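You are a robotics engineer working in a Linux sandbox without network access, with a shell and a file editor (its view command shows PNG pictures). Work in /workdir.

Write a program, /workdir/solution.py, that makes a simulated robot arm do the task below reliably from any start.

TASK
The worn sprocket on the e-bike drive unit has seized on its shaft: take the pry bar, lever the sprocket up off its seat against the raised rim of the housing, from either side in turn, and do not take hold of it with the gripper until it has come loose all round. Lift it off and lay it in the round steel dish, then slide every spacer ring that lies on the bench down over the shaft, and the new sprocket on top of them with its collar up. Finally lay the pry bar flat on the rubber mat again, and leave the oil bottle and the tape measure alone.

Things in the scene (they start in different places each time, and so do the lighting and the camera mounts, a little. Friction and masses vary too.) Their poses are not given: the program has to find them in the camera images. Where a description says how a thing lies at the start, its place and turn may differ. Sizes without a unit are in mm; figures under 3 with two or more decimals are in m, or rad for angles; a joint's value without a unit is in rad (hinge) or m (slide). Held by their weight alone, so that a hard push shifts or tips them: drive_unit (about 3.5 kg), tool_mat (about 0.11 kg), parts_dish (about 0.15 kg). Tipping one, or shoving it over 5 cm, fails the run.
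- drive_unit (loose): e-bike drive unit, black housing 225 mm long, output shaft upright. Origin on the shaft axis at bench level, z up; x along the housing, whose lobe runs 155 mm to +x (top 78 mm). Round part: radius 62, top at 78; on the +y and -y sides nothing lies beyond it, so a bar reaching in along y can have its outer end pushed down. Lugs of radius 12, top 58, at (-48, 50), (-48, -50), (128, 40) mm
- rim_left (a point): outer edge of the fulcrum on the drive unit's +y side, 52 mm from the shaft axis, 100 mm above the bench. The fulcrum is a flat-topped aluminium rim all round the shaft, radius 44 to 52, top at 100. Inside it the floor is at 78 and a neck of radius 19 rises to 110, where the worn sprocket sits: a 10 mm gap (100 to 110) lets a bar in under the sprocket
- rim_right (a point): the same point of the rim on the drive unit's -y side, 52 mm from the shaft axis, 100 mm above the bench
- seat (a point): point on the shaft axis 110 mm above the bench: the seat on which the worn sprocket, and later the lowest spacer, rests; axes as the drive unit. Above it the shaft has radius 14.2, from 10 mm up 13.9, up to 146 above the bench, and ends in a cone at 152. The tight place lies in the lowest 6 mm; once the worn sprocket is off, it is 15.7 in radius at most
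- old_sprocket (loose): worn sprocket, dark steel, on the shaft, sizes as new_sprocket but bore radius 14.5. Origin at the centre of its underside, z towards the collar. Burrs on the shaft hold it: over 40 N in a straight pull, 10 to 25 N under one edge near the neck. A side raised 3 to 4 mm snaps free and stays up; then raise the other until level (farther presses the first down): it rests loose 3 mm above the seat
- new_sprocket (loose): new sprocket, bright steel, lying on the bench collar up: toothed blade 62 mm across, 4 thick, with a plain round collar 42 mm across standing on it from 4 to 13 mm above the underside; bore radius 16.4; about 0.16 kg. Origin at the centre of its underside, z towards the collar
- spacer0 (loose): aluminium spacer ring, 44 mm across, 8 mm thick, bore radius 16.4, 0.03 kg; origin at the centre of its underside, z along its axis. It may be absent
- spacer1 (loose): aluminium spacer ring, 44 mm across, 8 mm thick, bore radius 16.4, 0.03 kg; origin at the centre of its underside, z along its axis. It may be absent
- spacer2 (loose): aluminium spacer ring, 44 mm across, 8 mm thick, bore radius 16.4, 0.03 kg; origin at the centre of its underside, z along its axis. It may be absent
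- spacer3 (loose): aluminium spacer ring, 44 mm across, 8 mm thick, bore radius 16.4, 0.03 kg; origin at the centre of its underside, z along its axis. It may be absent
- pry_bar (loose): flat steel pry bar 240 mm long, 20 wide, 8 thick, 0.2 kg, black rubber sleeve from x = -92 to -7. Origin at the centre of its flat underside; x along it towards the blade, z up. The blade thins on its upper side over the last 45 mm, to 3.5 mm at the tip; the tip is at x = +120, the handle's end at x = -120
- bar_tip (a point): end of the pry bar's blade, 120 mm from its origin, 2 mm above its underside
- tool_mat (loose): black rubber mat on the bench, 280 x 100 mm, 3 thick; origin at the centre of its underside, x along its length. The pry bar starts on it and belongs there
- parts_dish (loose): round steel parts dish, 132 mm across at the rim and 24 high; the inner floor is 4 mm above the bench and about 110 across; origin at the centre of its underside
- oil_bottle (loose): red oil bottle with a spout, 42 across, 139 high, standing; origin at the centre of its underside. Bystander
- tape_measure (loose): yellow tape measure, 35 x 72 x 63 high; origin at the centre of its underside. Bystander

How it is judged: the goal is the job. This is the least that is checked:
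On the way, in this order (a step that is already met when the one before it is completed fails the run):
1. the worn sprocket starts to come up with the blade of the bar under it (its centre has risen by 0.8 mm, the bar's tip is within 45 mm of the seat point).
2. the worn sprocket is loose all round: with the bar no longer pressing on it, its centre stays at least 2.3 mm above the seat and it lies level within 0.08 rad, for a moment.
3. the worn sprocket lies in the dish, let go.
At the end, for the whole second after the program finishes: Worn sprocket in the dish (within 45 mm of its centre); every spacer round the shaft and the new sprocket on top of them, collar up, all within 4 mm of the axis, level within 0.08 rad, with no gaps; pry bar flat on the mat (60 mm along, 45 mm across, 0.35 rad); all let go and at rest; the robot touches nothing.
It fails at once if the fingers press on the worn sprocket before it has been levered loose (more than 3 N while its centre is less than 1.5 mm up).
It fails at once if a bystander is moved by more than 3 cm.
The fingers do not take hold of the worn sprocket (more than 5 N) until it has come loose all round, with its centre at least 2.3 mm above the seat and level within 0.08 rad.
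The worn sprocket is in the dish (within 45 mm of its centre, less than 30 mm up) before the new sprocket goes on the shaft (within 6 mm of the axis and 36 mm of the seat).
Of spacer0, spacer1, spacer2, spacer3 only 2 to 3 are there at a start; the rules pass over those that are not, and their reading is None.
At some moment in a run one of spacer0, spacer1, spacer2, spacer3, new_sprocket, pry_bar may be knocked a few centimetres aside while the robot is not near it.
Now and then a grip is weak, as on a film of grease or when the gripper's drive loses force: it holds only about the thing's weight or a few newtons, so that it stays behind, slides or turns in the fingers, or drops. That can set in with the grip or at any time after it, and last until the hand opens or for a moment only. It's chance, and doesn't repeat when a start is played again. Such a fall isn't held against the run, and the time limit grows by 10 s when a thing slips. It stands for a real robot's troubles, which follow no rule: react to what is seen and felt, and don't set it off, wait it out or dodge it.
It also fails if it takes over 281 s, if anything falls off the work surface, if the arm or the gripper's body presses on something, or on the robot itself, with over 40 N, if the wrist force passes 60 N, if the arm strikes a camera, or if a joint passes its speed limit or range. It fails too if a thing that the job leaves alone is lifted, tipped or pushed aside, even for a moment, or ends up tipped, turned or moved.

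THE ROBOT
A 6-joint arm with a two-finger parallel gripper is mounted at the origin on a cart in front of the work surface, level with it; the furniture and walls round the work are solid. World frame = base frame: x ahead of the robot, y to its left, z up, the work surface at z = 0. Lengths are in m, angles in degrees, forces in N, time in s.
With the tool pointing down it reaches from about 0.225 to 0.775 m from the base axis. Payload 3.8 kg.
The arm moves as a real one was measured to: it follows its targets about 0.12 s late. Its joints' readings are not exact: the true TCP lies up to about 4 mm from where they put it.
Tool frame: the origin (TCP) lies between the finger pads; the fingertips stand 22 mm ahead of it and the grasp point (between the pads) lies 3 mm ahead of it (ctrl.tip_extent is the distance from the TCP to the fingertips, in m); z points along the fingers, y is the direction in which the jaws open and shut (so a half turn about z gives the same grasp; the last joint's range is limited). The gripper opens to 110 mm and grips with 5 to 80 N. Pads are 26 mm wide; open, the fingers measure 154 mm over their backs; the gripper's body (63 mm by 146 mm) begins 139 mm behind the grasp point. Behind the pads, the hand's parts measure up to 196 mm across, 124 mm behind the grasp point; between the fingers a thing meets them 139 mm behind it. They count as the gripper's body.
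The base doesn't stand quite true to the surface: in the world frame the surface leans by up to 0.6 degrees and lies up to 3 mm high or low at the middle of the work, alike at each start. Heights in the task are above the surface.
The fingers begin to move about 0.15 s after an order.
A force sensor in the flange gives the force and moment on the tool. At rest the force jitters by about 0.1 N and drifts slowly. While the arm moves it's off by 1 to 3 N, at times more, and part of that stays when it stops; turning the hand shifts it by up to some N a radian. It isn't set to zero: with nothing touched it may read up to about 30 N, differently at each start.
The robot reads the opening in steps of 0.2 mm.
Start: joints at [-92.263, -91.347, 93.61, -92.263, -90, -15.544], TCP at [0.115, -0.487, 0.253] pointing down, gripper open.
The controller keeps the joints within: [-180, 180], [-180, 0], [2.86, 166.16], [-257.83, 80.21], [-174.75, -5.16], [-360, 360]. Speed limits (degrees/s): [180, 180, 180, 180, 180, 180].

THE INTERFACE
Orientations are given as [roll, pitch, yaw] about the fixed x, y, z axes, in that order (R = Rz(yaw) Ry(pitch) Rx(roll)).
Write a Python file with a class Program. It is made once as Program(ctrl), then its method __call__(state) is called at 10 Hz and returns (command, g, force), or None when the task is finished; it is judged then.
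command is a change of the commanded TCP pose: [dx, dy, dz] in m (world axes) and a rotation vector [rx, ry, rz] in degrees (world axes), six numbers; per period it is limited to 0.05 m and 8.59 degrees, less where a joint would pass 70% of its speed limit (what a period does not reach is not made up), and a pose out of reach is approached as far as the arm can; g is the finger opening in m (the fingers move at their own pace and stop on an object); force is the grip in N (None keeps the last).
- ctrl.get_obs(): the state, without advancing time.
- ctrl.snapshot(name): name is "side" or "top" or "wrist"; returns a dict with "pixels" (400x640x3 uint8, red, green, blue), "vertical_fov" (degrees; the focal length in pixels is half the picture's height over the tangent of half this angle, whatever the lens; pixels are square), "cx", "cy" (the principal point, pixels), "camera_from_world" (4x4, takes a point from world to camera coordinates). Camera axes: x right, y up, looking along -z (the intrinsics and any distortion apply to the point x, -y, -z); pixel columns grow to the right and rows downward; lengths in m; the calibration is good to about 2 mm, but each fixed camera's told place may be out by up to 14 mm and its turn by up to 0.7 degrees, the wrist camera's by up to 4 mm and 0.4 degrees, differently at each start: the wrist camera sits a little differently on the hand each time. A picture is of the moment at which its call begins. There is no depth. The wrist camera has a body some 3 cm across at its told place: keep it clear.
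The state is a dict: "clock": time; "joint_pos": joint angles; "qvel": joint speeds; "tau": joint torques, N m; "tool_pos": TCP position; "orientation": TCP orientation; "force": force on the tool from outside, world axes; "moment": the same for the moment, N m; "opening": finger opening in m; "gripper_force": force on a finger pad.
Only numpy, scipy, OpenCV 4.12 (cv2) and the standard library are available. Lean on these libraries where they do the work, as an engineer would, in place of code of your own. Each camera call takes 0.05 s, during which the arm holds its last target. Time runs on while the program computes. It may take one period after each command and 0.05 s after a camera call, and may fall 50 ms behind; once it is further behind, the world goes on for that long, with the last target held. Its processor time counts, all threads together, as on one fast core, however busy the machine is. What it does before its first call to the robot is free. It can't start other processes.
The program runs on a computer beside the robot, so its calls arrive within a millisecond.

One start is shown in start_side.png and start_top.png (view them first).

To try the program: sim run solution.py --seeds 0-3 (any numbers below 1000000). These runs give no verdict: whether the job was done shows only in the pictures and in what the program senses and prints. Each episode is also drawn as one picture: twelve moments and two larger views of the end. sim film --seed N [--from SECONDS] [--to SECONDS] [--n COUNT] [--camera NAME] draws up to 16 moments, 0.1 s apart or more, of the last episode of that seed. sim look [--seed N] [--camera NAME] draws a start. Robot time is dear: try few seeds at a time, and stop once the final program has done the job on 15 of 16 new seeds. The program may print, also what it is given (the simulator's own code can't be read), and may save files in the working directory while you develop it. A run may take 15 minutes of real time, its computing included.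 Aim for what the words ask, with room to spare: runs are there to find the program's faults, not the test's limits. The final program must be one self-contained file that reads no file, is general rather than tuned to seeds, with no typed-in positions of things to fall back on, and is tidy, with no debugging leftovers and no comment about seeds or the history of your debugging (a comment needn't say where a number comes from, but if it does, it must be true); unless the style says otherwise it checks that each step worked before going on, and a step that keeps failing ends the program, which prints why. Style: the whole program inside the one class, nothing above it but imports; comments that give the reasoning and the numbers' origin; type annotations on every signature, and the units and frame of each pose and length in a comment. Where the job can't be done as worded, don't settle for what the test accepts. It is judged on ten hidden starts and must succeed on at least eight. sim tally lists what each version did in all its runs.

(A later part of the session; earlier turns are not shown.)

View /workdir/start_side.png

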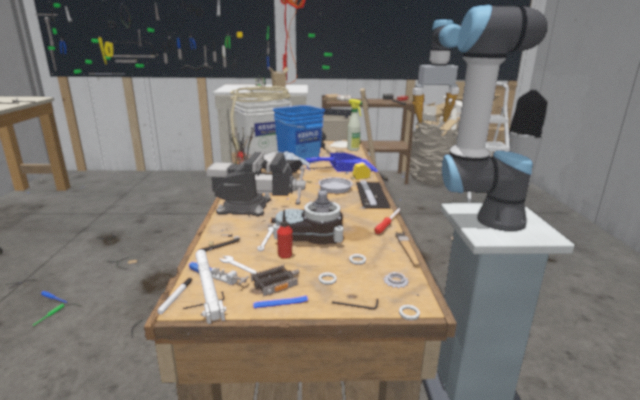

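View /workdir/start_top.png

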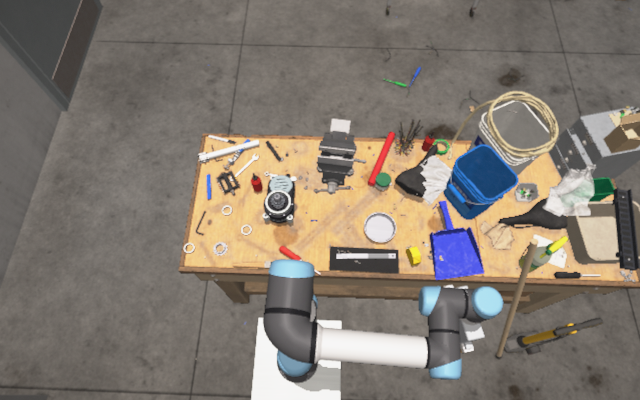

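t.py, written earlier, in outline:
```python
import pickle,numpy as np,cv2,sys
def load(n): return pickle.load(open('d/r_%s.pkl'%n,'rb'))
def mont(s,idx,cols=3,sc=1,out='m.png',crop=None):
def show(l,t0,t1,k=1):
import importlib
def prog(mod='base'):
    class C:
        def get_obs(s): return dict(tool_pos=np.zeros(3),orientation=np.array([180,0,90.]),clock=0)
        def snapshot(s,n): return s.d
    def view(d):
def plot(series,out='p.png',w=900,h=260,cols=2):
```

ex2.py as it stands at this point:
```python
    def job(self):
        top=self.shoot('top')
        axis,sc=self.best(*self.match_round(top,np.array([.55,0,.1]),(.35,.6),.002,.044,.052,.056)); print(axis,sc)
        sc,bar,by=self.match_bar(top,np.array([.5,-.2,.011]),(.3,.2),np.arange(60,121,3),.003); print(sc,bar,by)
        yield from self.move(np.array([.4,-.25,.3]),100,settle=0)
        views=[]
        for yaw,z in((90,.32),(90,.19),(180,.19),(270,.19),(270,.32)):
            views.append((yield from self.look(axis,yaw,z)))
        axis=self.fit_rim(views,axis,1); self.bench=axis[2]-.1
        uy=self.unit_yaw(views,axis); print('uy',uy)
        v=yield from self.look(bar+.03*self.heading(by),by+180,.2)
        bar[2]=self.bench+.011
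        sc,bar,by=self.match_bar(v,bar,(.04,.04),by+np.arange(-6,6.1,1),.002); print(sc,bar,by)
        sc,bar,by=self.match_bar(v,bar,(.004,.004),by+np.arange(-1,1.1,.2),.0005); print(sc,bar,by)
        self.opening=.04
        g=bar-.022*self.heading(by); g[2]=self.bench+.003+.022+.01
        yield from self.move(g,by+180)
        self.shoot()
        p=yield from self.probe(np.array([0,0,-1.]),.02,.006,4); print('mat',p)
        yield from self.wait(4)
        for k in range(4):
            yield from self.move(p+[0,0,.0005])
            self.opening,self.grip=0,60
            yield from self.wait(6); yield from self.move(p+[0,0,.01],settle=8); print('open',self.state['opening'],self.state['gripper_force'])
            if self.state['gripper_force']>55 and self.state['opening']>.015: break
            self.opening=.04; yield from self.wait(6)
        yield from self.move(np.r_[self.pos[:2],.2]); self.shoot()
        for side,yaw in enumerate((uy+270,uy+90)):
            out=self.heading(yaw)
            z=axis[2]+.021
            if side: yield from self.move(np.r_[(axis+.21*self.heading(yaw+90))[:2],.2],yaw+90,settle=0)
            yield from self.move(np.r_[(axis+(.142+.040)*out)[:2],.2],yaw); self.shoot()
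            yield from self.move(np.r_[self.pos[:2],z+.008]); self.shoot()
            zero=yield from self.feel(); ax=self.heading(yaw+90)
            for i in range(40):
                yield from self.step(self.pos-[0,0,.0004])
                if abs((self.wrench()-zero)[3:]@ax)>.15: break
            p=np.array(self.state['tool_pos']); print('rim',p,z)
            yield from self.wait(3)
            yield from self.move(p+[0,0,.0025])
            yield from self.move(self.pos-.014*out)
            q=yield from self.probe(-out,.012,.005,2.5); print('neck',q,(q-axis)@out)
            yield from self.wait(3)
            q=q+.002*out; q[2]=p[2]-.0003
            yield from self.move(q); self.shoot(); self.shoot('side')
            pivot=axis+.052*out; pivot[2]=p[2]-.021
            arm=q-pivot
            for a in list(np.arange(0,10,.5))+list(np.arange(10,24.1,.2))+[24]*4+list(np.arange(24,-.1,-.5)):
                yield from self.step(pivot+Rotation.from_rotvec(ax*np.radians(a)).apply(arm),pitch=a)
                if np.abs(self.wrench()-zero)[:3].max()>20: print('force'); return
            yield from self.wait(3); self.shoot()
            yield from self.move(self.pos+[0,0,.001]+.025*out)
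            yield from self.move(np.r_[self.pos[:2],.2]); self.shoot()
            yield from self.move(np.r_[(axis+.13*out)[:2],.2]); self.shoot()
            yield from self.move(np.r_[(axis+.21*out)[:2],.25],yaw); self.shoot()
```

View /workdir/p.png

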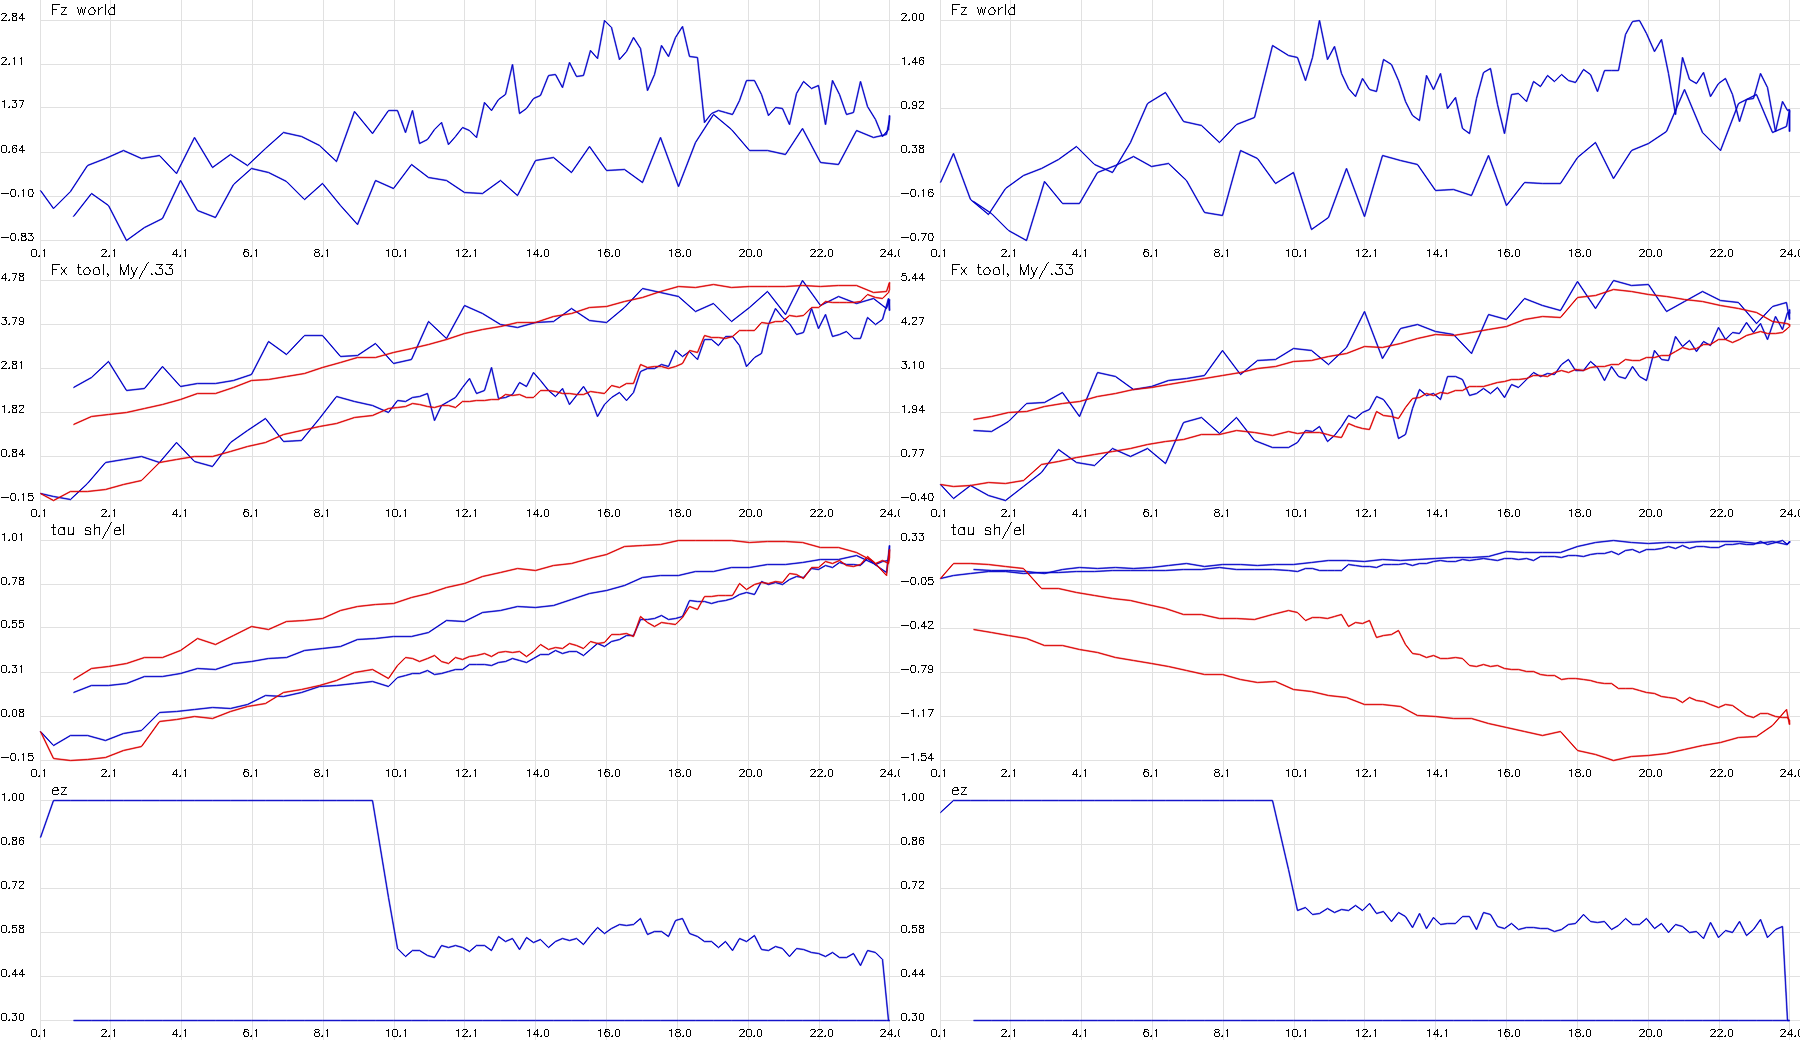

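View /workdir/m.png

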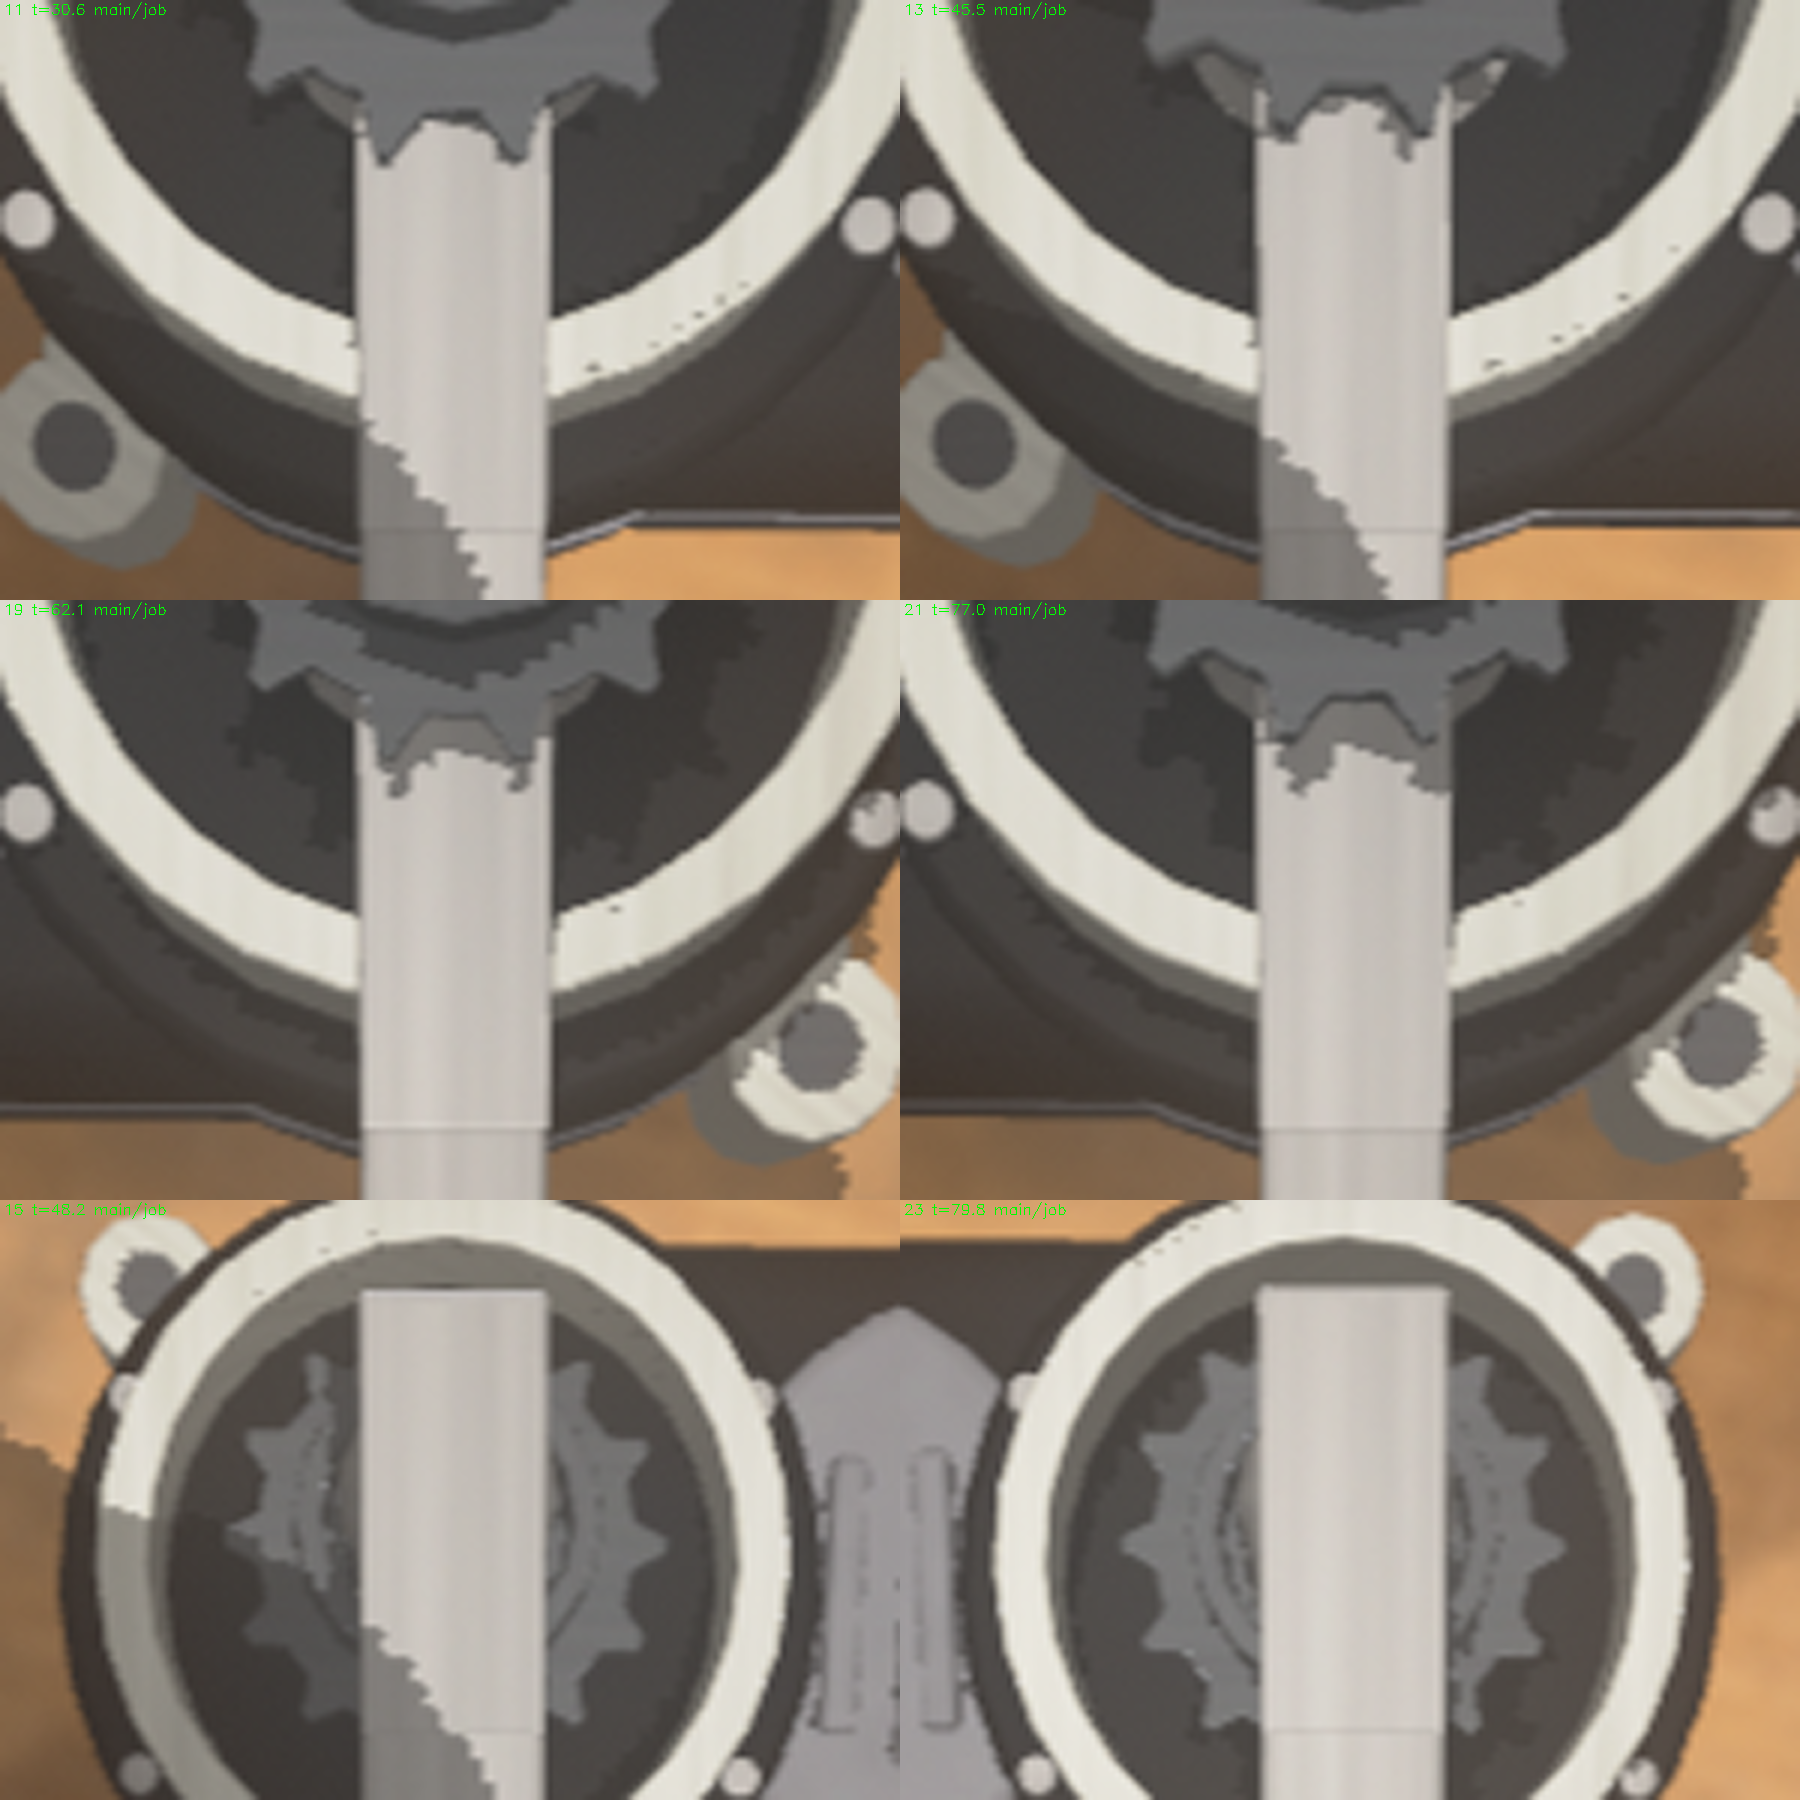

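```bash
cd /workdir; python3 - <<'E'
s=open('ex2.py').read()
a=s.index("        for side,yaw in")
s=s[:a]+'''        for side,(yaw,angles) in enumerate(((uy+270,(16,18,20,22)),(uy+90,(14,16,18,20,22,24,27,30)))):
            out=self.heading(yaw); ax=self.heading(yaw+90)
            z=(.1217,.1198)[side]
            if side: yield from self.move(np.r_[(axis+.21*self.heading(yaw+90))[:2],.2],yaw+90,settle=0)
            for top in angles:
                yield from self.move(np.r_[(axis+(.142+.040)*out)[:2],.18],yaw,settle=0)
                yield from self.move(np.r_[self.pos[:2],z+.002],settle=0)
                q=np.r_[(axis+.163*out)[:2],z]
                yield from self.move(q+[0,0,.002],settle=0)
                yield from self.move(q); self.shoot()
                pivot=axis+.052*out; pivot[2]=z-.0217
                arm=q-pivot
                for a in list(np.arange(0,10,1))+list(np.arange(10,top+.1,.5))+[top]*3+list(np.arange(top,-.1,-2))+[0]:
                    yield from self.step(pivot+Rotation.from_rotvec(ax*np.radians(a)).apply(arm),pitch=a)
                yield from self.move(self.pos+[0,0,.001]+.02*out,settle=0)
                yield from self.move(np.r_[self.pos[:2],.18],settle=0)
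                for k in (-.15,.15):
                    yield from self.move(np.r_[(axis+.076*out+k*ax)[:2],.185],settle=4); self.shoot()
                if self.state['opening']<.015: return
'''
open('ex3.py','w').write(s)
E
cp d/r_01423.pkl d/r_a.pkl; cat base.py ex3.py harness.py > dev.py; time sim run dev.py --seeds 1;  python3 -c "
from t import *
l,s=load('01423'); print(len(s)); mont(s,range(9,15),3)
l,s=load('a')
for t0 in (23.9,55): 
  L=[x for x in l if t0<x['clock']<t0+2.9]
  for x in L: print(round(x['tool_pos'][2]*1000,1),x['tau']-L[0]['tau'],x['force']-L[0]['force'],x['moment']-L[0]['moment'])
"
```

View /workdir/m.png

```text
seed 1: ran (163.21 s, 0.06 s of it while the program computed)
  peaks (forces smoothed over 0.04 s; joint_speed as a share of its limit): {'wrist_N': 26.67, 'joint_speed': 0.53}
  printed:
    log d/r_01423.pkl
    [0.512 0.168 0.1  ] 0.7305124998092651
    0.9464260935783386 [ 0.428 -0.221  0.011] 90
    rim [524.9994 152.0817  98.1164  -0.9756  -0.9405  -0.1987  -1.1638   0.9136   0.1901] [90, 85, 87, 80, 85] 0.20251483302778078
    uy 16.0
    0.9072014689445496 [ 0.442  -0.241   0.0091] 90.0
    0.8991532921791077 [ 0.4415 -0.241   0.0091] 90.2
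    mat [ 0.4417 -0.2631  0.0256]
    open 0.016720000000000002 59.99929592013359
seed 1 drawn, picture: /workdir/pics/film_6_1.png
1 run
45
126.9 [0. 0. 0. 0. 0. 0.] [0. 0. 0.] [0. 0. 0.]
126.6 [ 0.015 -0.112 -0.125 -0.015  0.016  0.01 ] [-0.363 -0.468 -0.255] [0.003 0.007 0.   ]
126.2 [ 0.028 -0.149 -0.136  0.009  0.004  0.005] [-0.33  -0.473 -0.14 ] [0.006 0.008 0.002]
125.8 [ 0.02  -0.159 -0.137 -0.011  0.007  0.01 ] [-0.25  -0.396  0.231] [-0.002  0.01   0.001]
125.4 [ 0.021 -0.16  -0.132  0.006  0.021  0.011] [-0.444 -0.691  0.408] [-0.014  0.017  0.011]
125.0 [ 0.02  -0.168 -0.115  0.003 -0.006 -0.007] [-0.52  -0.315  0.092] [ 0.006  0.003 -0.011]
124.6 [ 0.012 -0.184 -0.132  0.008 -0.004 -0.015] [-0.064 -0.269 -0.444] [ 0.001 -0.    -0.002]
124.2 [ 0.037 -0.178 -0.106  0.011  0.004  0.013] [-0.164  0.014 -0.322] [-0.004  0.002  0.016]
123.8 [ 0.023 -0.193 -0.108  0.016  0.005  0.015] [-0.008 -0.007 -0.363] [0.007 0.006 0.007]
123.4 [ 0.021 -0.202 -0.103  0.007  0.015 -0.006] [ 0.13  -0.626  0.111] [0.    0.007 0.008]
123.0 [ 0.02  -0.207 -0.085 -0.013  0.001  0.01 ] [-0.042 -0.291 -0.2  ] [-0.008 -0.004 -0.002]
122.6 [ 0.034 -0.222 -0.061  0.01   0.01   0.006] [-0.154 -0.483 -0.17 ] [-0.004  0.001  0.004]
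122.2 [ 0.036 -0.153 -0.006  0.     0.005  0.014] [ 0.096 -0.432  0.217] [0.009 0.012 0.024]
121.8 [ 0.063 -0.052  0.069  0.01  -0.016 -0.023] [ 0.117 -0.208  0.53 ] [0.007 0.028 0.014]
121.4 [ 0.096  0.028  0.176  0.009 -0.022  0.007] [-0.058 -0.563  0.524] [0.02  0.023 0.027]
121.1 [ 0.113  0.135  0.251  0.034 -0.018  0.013] [ 0.02  -0.591  0.784] [0.035 0.035 0.008]
120.7 [ 0.143  0.225  0.364  0.042 -0.033  0.017] [ 0.004 -0.674  0.323] [0.039 0.049 0.027]
120.3 [ 0.154  0.295  0.431  0.056 -0.046  0.019] [ 0.03  -0.524  0.887] [0.043 0.057 0.026]
119.9 [ 0.189  0.392  0.526  0.059 -0.029 -0.001] [ 0.262 -0.474  1.111] [0.053 0.058 0.021]
119.5 [ 0.205  0.473  0.62   0.065 -0.068  0.019] [ 0.451 -0.318  1.362] [0.075 0.061 0.035]
119.1 [ 0.238  0.578  0.72   0.082 -0.043  0.025] [ 0.212 -0.308  1.873] [0.076 0.071 0.037]
118.8 [ 0.266  0.658  0.813  0.079 -0.036  0.008] [ 0.507 -0.986  1.869] [0.099 0.083 0.038]
118.3 [ 0.258  0.748  0.879  0.103 -0.063  0.005] [-0.186 -0.95   1.61 ] [0.106 0.094 0.015]
118.0 [ 0.276  0.836  0.943  0.103 -0.097  0.017] [ 0.15  -0.905  1.727] [0.127 0.113 0.033]
117.7 [ 0.331  0.75   0.88   0.112 -0.082  0.026] [ 0.193 -1.122  2.113] [0.131 0.092 0.033]
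117.6 [ 0.313  0.898  1.035  0.12  -0.088  0.017] [-0.165 -1.131  2.174] [0.137 0.105 0.048]
117.5 [ 0.307  0.904  1.049  0.083 -0.111  0.033] [-0.086 -1.157  2.209] [0.142 0.108 0.039]
117.7 [ 0.336  0.607  0.8    0.17  -0.103 -0.008] [ 0.061 -1.176  2.35 ] [0.132 0.077 0.025]
118.4 [ 0.24   0.39   0.524  0.131 -0.071  0.014] [-0.329 -1.22   1.539] [0.13  0.074 0.024]
126.9 [0. 0. 0. 0. 0. 0.] [0. 0. 0.] [0. 0. 0.]
126.6 [ 0.038 -0.148 -0.118  0.001 -0.005 -0.025] [-0.035  0.237 -0.083] [-0.     0.007  0.014]
126.2 [ 0.031 -0.186 -0.141  0.024 -0.    -0.015] [-0.332  0.524 -0.171] [0.003 0.006 0.014]
125.8 [ 0.034 -0.178 -0.14   0.002  0.025  0.006] [0.245 0.199 0.098] [0.003 0.013 0.003]
125.4 [ 0.027 -0.177 -0.149  0.011 -0.002  0.003] [ 0.127  0.334 -0.222] [0.001 0.001 0.01 ]
125.0 [ 0.017 -0.187 -0.12   0.001  0.002 -0.019] [0.449 0.443 0.007] [-0.001  0.01   0.006]
124.6 [ 0.018 -0.202 -0.087  0.014  0.022 -0.01 ] [0.291 0.406 0.021] [0.014 0.008 0.008]
124.2 [ 0.035 -0.196 -0.118  0.01   0.014 -0.003] [0.021 0.514 0.252] [0.011 0.015 0.003]
123.8 [ 0.017 -0.234 -0.093  0.012  0.019  0.01 ] [-0.225  0.425  0.044] [0.001 0.005 0.008]
123.4 [ 0.028 -0.223 -0.095  0.011 -0.005 -0.018] [ 0.198  0.487 -0.053] [-0.004 -0.003  0.012]
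123.0 [ 0.027 -0.221 -0.098  0.011  0.014 -0.005] [0.19  0.357 0.153] [-0.001  0.006  0.01 ]
122.6 [ 0.012 -0.243 -0.081  0.015  0.002  0.014] [-0.053  0.448  0.111] [0.014 0.006 0.004]
122.2 [ 0.02  -0.194 -0.022  0.006  0.013 -0.007] [0.207 0.443 0.185] [-0.006  0.008  0.006]
121.8 [-0.003 -0.077  0.055  0.026  0.045 -0.005] [-0.045  0.8    0.689] [-0.024  0.01   0.002]
121.4 [-0.006  0.003  0.145  0.025  0.058 -0.017] [0.227 0.431 0.679] [-0.031  0.014  0.009]
121.1 [-0.046  0.101  0.223  0.03   0.055 -0.035] [0.239 0.152 0.5  ] [-0.054  0.006 -0.015]
120.7 [-0.064  0.182  0.29   0.049  0.071 -0.01 ] [0.444 0.318 0.604] [-0.069  0.027 -0.012]
120.3 [-0.078  0.3    0.404  0.084  0.074 -0.013] [0.343 0.38  1.09 ] [-0.077  0.034 -0.028]
119.9 [-0.135  0.407  0.517  0.092  0.085 -0.015] [-0.366  0.577  1.21 ] [-0.081  0.015 -0.015]
119.5 [-0.142  0.501  0.6    0.097  0.093 -0.024] [-0.123  0.626  1.87 ] [-0.09   0.023 -0.014]
119.2 [-0.183  0.624  0.706  0.106  0.073 -0.032] [-0.221  0.326  1.533] [-0.097  0.037 -0.011]
118.8 [-0.206  0.702  0.772  0.119  0.108 -0.037] [-0.119  0.757  1.592] [-0.119  0.027 -0.016]
118.4 [-0.238  0.783  0.862  0.136  0.098 -0.022] [-0.369  0.955  1.874] [-0.121  0.041 -0.011]
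118.0 [-0.283  0.882  0.936  0.138  0.124 -0.026] [-0.142  1.095  1.976] [-0.115  0.034 -0.016]
117.6 [-0.325  0.997  1.05   0.152  0.121 -0.023] [-0.295  0.884  2.611] [-0.141  0.039 -0.026]
117.2 [-0.334  1.104  1.133  0.193  0.129 -0.042] [-0.3    1.374  2.729] [-0.131  0.06  -0.012]
116.8 [-0.345  1.188  1.212  0.189  0.142 -0.028] [-0.243  1.321  3.234] [-0.15   0.044 -0.031]
116.5 [-0.394  1.257  1.291  0.21   0.145 -0.047] [-0.011  1.404  3.017] [-0.157  0.05  -0.027]
116.1 [-0.341  1.175  1.258  0.203  0.133 -0.037] [0.08  1.316 3.286] [-0.162  0.039 -0.023]

real	7m19.287s
user	0m0.033s
sys	0m0.008s
```

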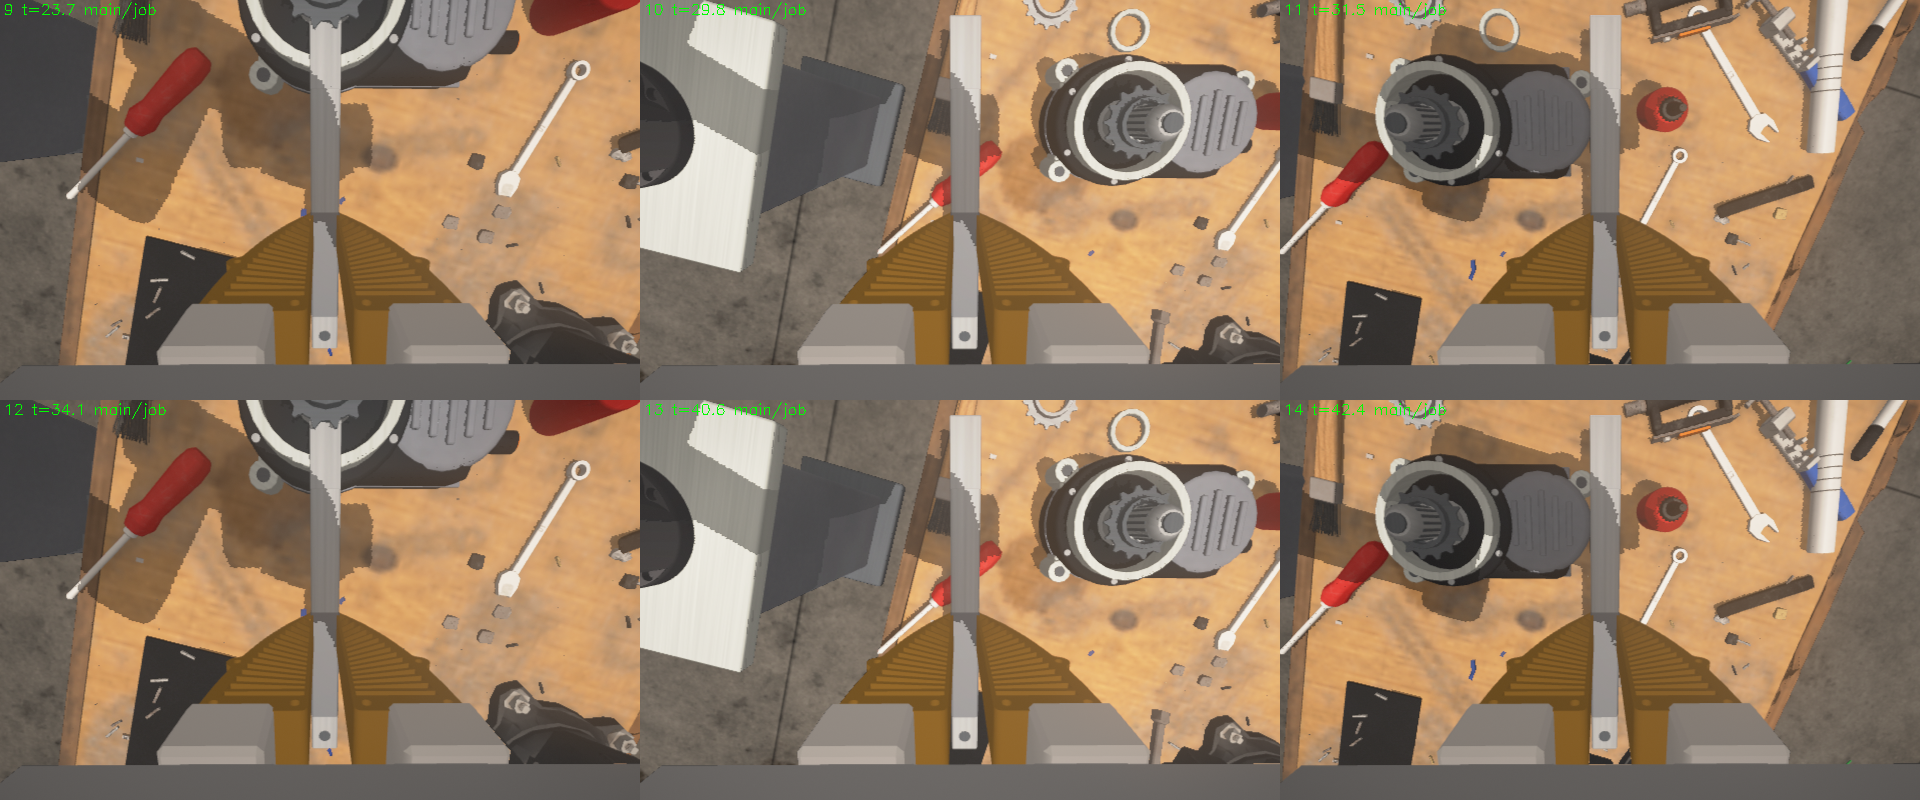

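```bash
cd /workdir; cp d/r_01423.pkl d/r_b.pkl; cat > sp.py <<'E'
from t import *
from scipy.optimize import minimize
import time
l,s=load('b'); p,view=prog()
fix=s[-1]['fix']
def V(i):
    v=view(s[i]); p.eye_fix=fix; v['log']=np.log(v['rgb'].mean(2)+5); return v
axis=np.array([.525,.15208,.0981])
v=V(2); c=axis+[0,0,.014]
a=np.radians(np.arange(0,360,.25)); r=np.arange(.018,.036,.00005)
pts=c+r[:,None,None]*np.stack([np.cos(a),np.sin(a),0*a],1)[None]
im=p.sample(v,pts,'rgb'); im=(np.clip((im-40)*2.5,0,255)).astype(np.uint8)
for rr in range(20,36,2): cv2.putText(im,'-%d'%rr,(0,int((rr-18)*20)+4),0,.4,(0,255,0))
rows=[im]
for k in (0,1):
  rows.append(np.hstack([cv2.resize(p.plan(V(10+3*j+k),c,(.045,.045),.0005,'rgb',16)[0].astype(np.uint8),(240,240)) for j in (0,3,4,6,9,11)]))
cv2.imwrite('m.png',np.vstack(rows)[...,::-1])
E
python3 sp.py
```

View /workdir/m.png

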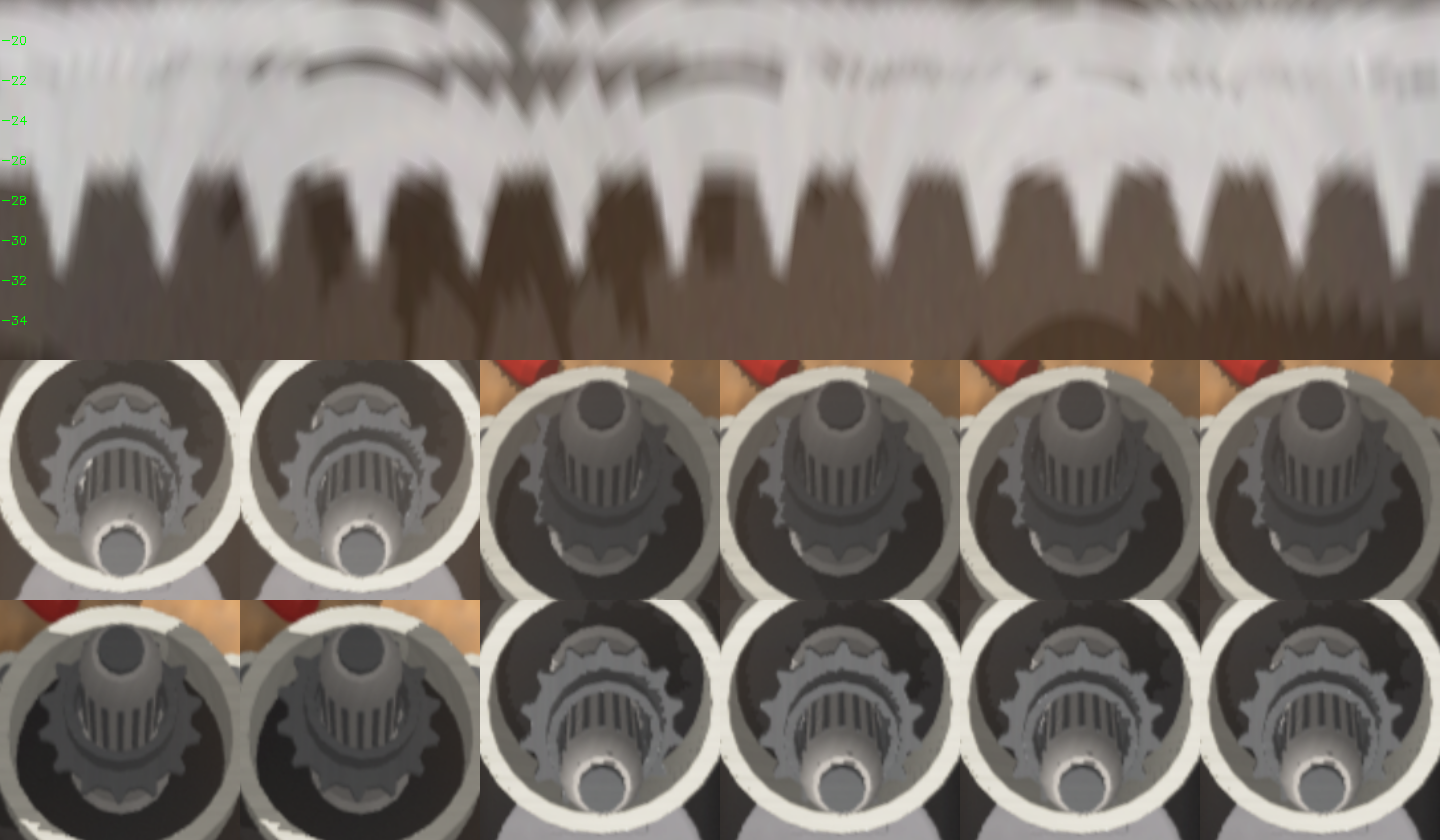

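```bash
cd /workdir; cat > sp2.py <<'E'
from t import *
from scipy.optimize import minimize, least_squares
from scipy.spatial.transform import Rotation
import time
l,s=load('b'); p,view=prog()
fix=s[-1]['fix']
def V(i):
    v=view(s[i]); p.eye_fix=fix; v['shade']=np.log(v['rgb'].mean(2)+5); return v
axis=np.array([.525,.15208,.0981])
def rimxy(v):
    px=p.ring_line(v,axis,.044,.052,.003); q=p.unproject(v,px,axis[2])
    return np.r_[least_squares(lambda x:(np.linalg.norm(q-x,axis=1)-.048)/.0003,axis[:2],loss='soft_l1',x_scale=.001).x,axis[2]]
# outline
corn=np.array([.0265,.0312,.0312,.0265,.0265])*np.exp(1j*np.radians([-6.7,-1.5,1.5,6.7,360/14-6.7]))
E=[];N=[]
for a,b,n in zip(corn,corn[1:],(4,1,4,4)):
    for k in range(n): E.append(a+(b-a)*(k+.5)/n); N.append(-1j*(b-a)/abs(b-a))
turn=np.exp(2j*np.pi*np.arange(14)/14)[:,None]
E=(turn*E).ravel(); N=(turn*N).ravel()
def pts(x,e):
    e=e*np.exp(1j*x[5]/30)
    return Rotation.from_rotvec([x[3]/30,x[4]/30,0]).apply(np.c_[e.real,e.imag,np.full(len(e),.004)])+np.array([x[0],x[1],x[2]+10])/1000
def fit(views,axes):
    eyes=[np.linalg.inv(v['told'])[:3,3]-a for v,a in zip(views,axes)]
    def masks(x):
        q=pts(x,E); M=[]
        for e in eyes:
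            at=lambda z:np.linalg.norm((q+(q-e)*((z-q[:,2])/(q[:,2]-e[2]))[:,None])[:,:2],axis=1)
            M.append((at(-.022)>.0205)&(at(-.022)<.043)&(np.min([at(z) for z in (.03,.04,.05)],0)>.016)&(at(.025)>.022))
        return M
    def cost(x,M,d):
        q=np.stack([pts(x,E-N*d),pts(x,E+N*d)]); c=0
        for v,a,m in zip(views,axes,M):
            g=p.sample(v,q[:,m]+a,'shade'); c-=np.tanh((g[0]-g[1])/.5).mean()
        return c/len(views)+.01*(x[0]**2+x[1]**2)
    starts=[np.array([0,0,z,0,0,ph]) for z in (0,3,6) for ph in np.arange(0,13.4,1)]
    x=min(starts,key=lambda x:cost(x,masks(x),.001))
    for d in (.001,.0006):
        M=masks(x); r=minimize(cost,x,(M,d),method='BFGS',options=dict(eps=.1,maxiter=25)); x=r.x
    return x,r.fun,[m.sum() for m in M]
ux,uy=p.heading(16),p.heading(106)
for idx in [(2,4,3)]+[(10+3*j,11+3*j) for j in range(12)]+[(10+3*j,) for j in (0,3,6,11)]+[(11+3*j,) for j in (0,3,6,11)]:
    t=time.time(); vs=[V(i) for i in idx]; ax=[rimxy(v) for v in vs]; x,f,n=fit(vs,ax); w=np.r_[x[3:5]/30,0]
    print(idx,'xy',x[:2],'z %.2f'%x[2],'tilt about ux %.3f uy %.3f'%(w@ux,w@uy),'ph %.1f'%x[5],'%.2f'%f,n,(ax[0]-axis)[:2]*1000,'%.2fs'%(time.time()-t))
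levers(l)
E
python3 sp2.py
```

```text
(2, 4, 3) xy [-0.165  0.121] z 2.37 tilt about ux -0.039 uy -0.001 ph 7.8 -0.58 [np.int64(182), np.int64(182), np.int64(182)] [-0.015 -0.013] 0.34s
(10, 11) xy [-0.114 -0.029] z 0.02 tilt about ux -0.008 uy 0.003 ph 7.8 -0.49 [np.int64(68), np.int64(73)] [0.338 0.556] 0.29s
(13, 14) xy [-0.007 -0.045] z -0.47 tilt about ux -0.005 uy 0.004 ph 7.8 -0.48 [np.int64(68), np.int64(73)] [0.344 0.562] 0.18s
(16, 17) xy [ 0.21  -0.466] z 0.50 tilt about ux -0.068 uy 0.005 ph 7.9 -0.50 [np.int64(65), np.int64(72)] [0.349 0.565] 0.16s
(19, 20) xy [ 0.12  -0.523] z 0.86 tilt about ux -0.079 uy 0.006 ph 7.8 -0.49 [np.int64(65), np.int64(71)] [0.338 0.557] 0.14s
(22, 23) xy [-0.066  0.324] z 2.27 tilt about ux -0.096 uy 0.001 ph 7.6 -0.52 [np.int64(62), np.int64(68)] [-0.948 -0.386] 0.28s
(25, 26) xy [-0.081  0.274] z 2.68 tilt about ux -0.006 uy 0.003 ph 7.5 -0.53 [np.int64(57), np.int64(63)] [-0.94 -0.37] 0.20s
(28, 29) xy [-0.096  0.276] z 2.58 tilt about ux -0.010 uy 0.001 ph 7.5 -0.53 [np.int64(57), np.int64(64)] [-0.954 -0.373] 0.22s
(31, 32) xy [-0.073  0.2  ] z 2.58 tilt about ux -0.012 uy 0.004 ph 7.6 -0.53 [np.int64(58), np.int64(66)] [-0.957 -0.385] 0.17s
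(34, 35) xy [-0.085  0.11 ] z 2.60 tilt about ux -0.011 uy 0.003 ph 7.6 -0.54 [np.int64(58), np.int64(65)] [-0.944 -0.378] 0.18s
(37, 38) xy [-0.041 -0.043] z 2.58 tilt about ux -0.008 uy 0.002 ph 7.7 -0.54 [np.int64(58), np.int64(65)] [-0.958 -0.379] 0.19s
(40, 41) xy [-0.017 -0.2  ] z 2.59 tilt about ux -0.012 uy 0.001 ph 7.7 -0.54 [np.int64(58), np.int64(65)] [-0.954 -0.371] 0.26s
(43, 44) xy [ 0.013 -0.138] z 2.56 tilt about ux -0.012 uy 0.002 ph 7.6 -0.54 [np.int64(58), np.int64(65)] [-0.956 -0.38 ] 0.22s
(10,) xy [-0.784 -0.294] z 1.92 tilt about ux -0.035 uy -0.064 ph 7.4 -0.57 [np.int64(68)] [0.338 0.556] 0.13s
(19,) xy [-0.225 -0.436] z 1.46 tilt about ux -0.057 uy 0.005 ph 8.3 -0.55 [np.int64(65)] [0.338 0.557] 0.09s
(28,) xy [0.357 0.343] z 2.99 tilt about ux -0.013 uy 0.007 ph 7.4 -0.41 [np.int64(58)] [-0.954 -0.373] 0.11s
(43,) xy [ 0.413 -0.03 ] z 2.94 tilt about ux -0.009 uy 0.003 ph 7.5 -0.42 [np.int64(58)] [-0.956 -0.38 ] 0.23s
(11,) xy [ 0.155 -0.079] z 0.65 tilt about ux -0.005 uy 0.100 ph 8.0 -0.49 [np.int64(72)] [-0.999 -0.096] 0.09s
(20,) xy [ 0.117 -0.382] z 0.27 tilt about ux 0.003 uy 0.010 ph 6.8 -0.45 [np.int64(75)] [-1.003 -0.106] 0.12s
(29,) xy [-1.091 -0.203] z 5.14 tilt about ux -0.037 uy -0.008 ph 7.0 -0.71 [np.int64(63)] [0.51  0.309] 0.13s
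(44,) xy [-0.339 -0.193] z 3.22 tilt about ux -0.009 uy -0.004 ph 7.7 -0.70 [np.int64(64)] [0.514 0.306] 0.11s
```

```bash
cd /workdir; cat >> t.py <<'E'
def lev2(l,cols=4):
    segs=[];cur=[]
    for x in l:
        if x['cmd'][4]>0: cur.append(x)
        elif cur: segs.append(cur);cur=[]
    S=[]
    for g in segs:
        a=np.array([x['orientation'][1] for x in g]); k=np.argmax(a)+1; t=np.array([x['tau'][2] for x in g]); S.append(('elbow t=%.0f'%g[0]['clock'],a,t-t[0]))
    return S
E
python3 -c "
from t import *
plot(lev2(load('a')[0])+lev2(load('b')[0]),cols=3,w=600,h=300)"
```

View /workdir/p.png

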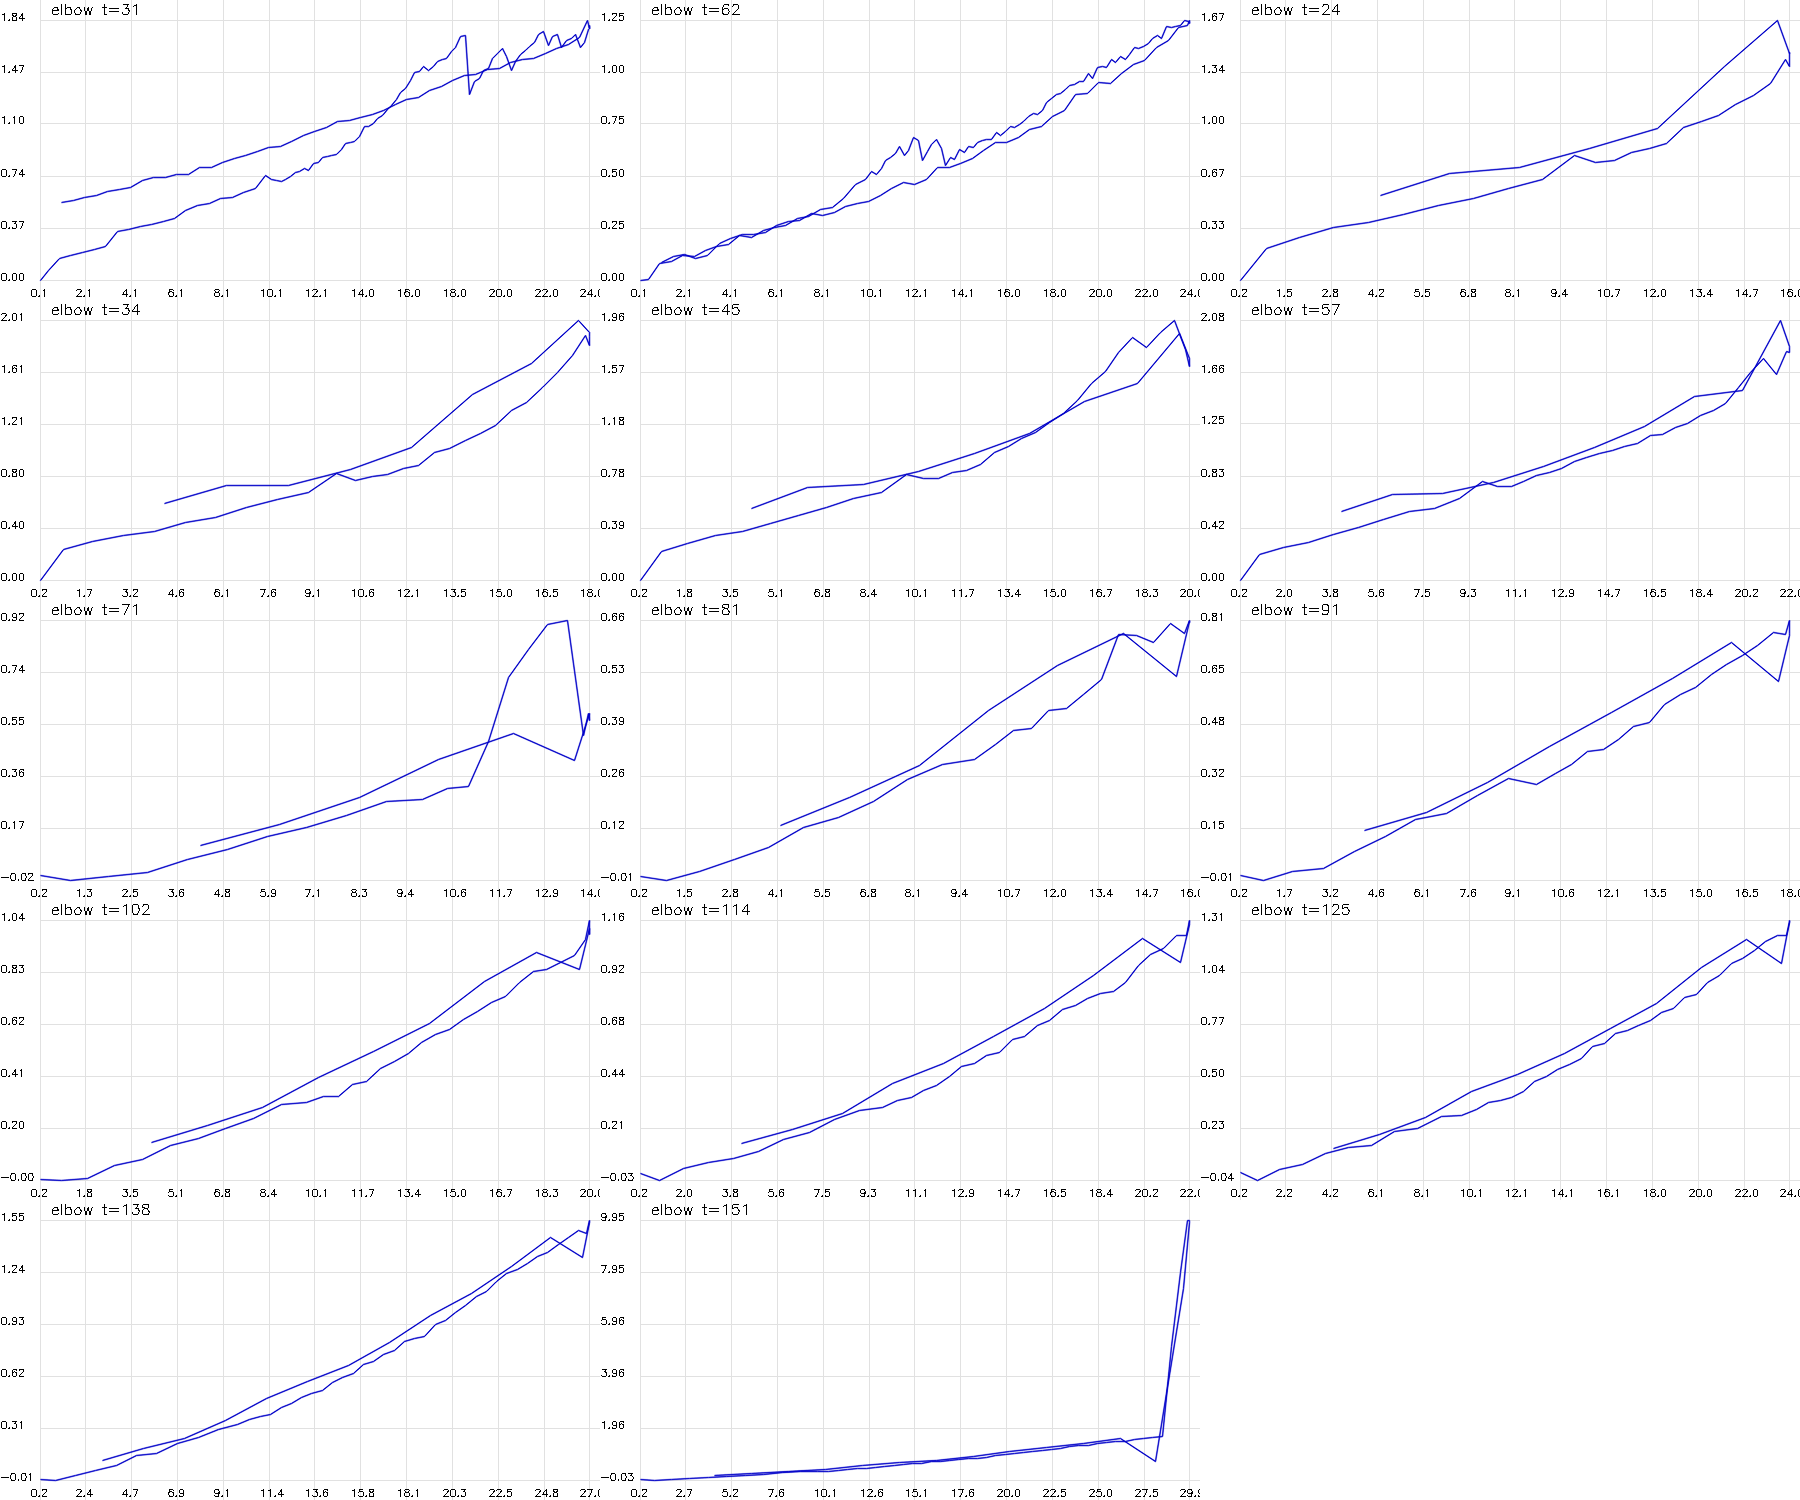

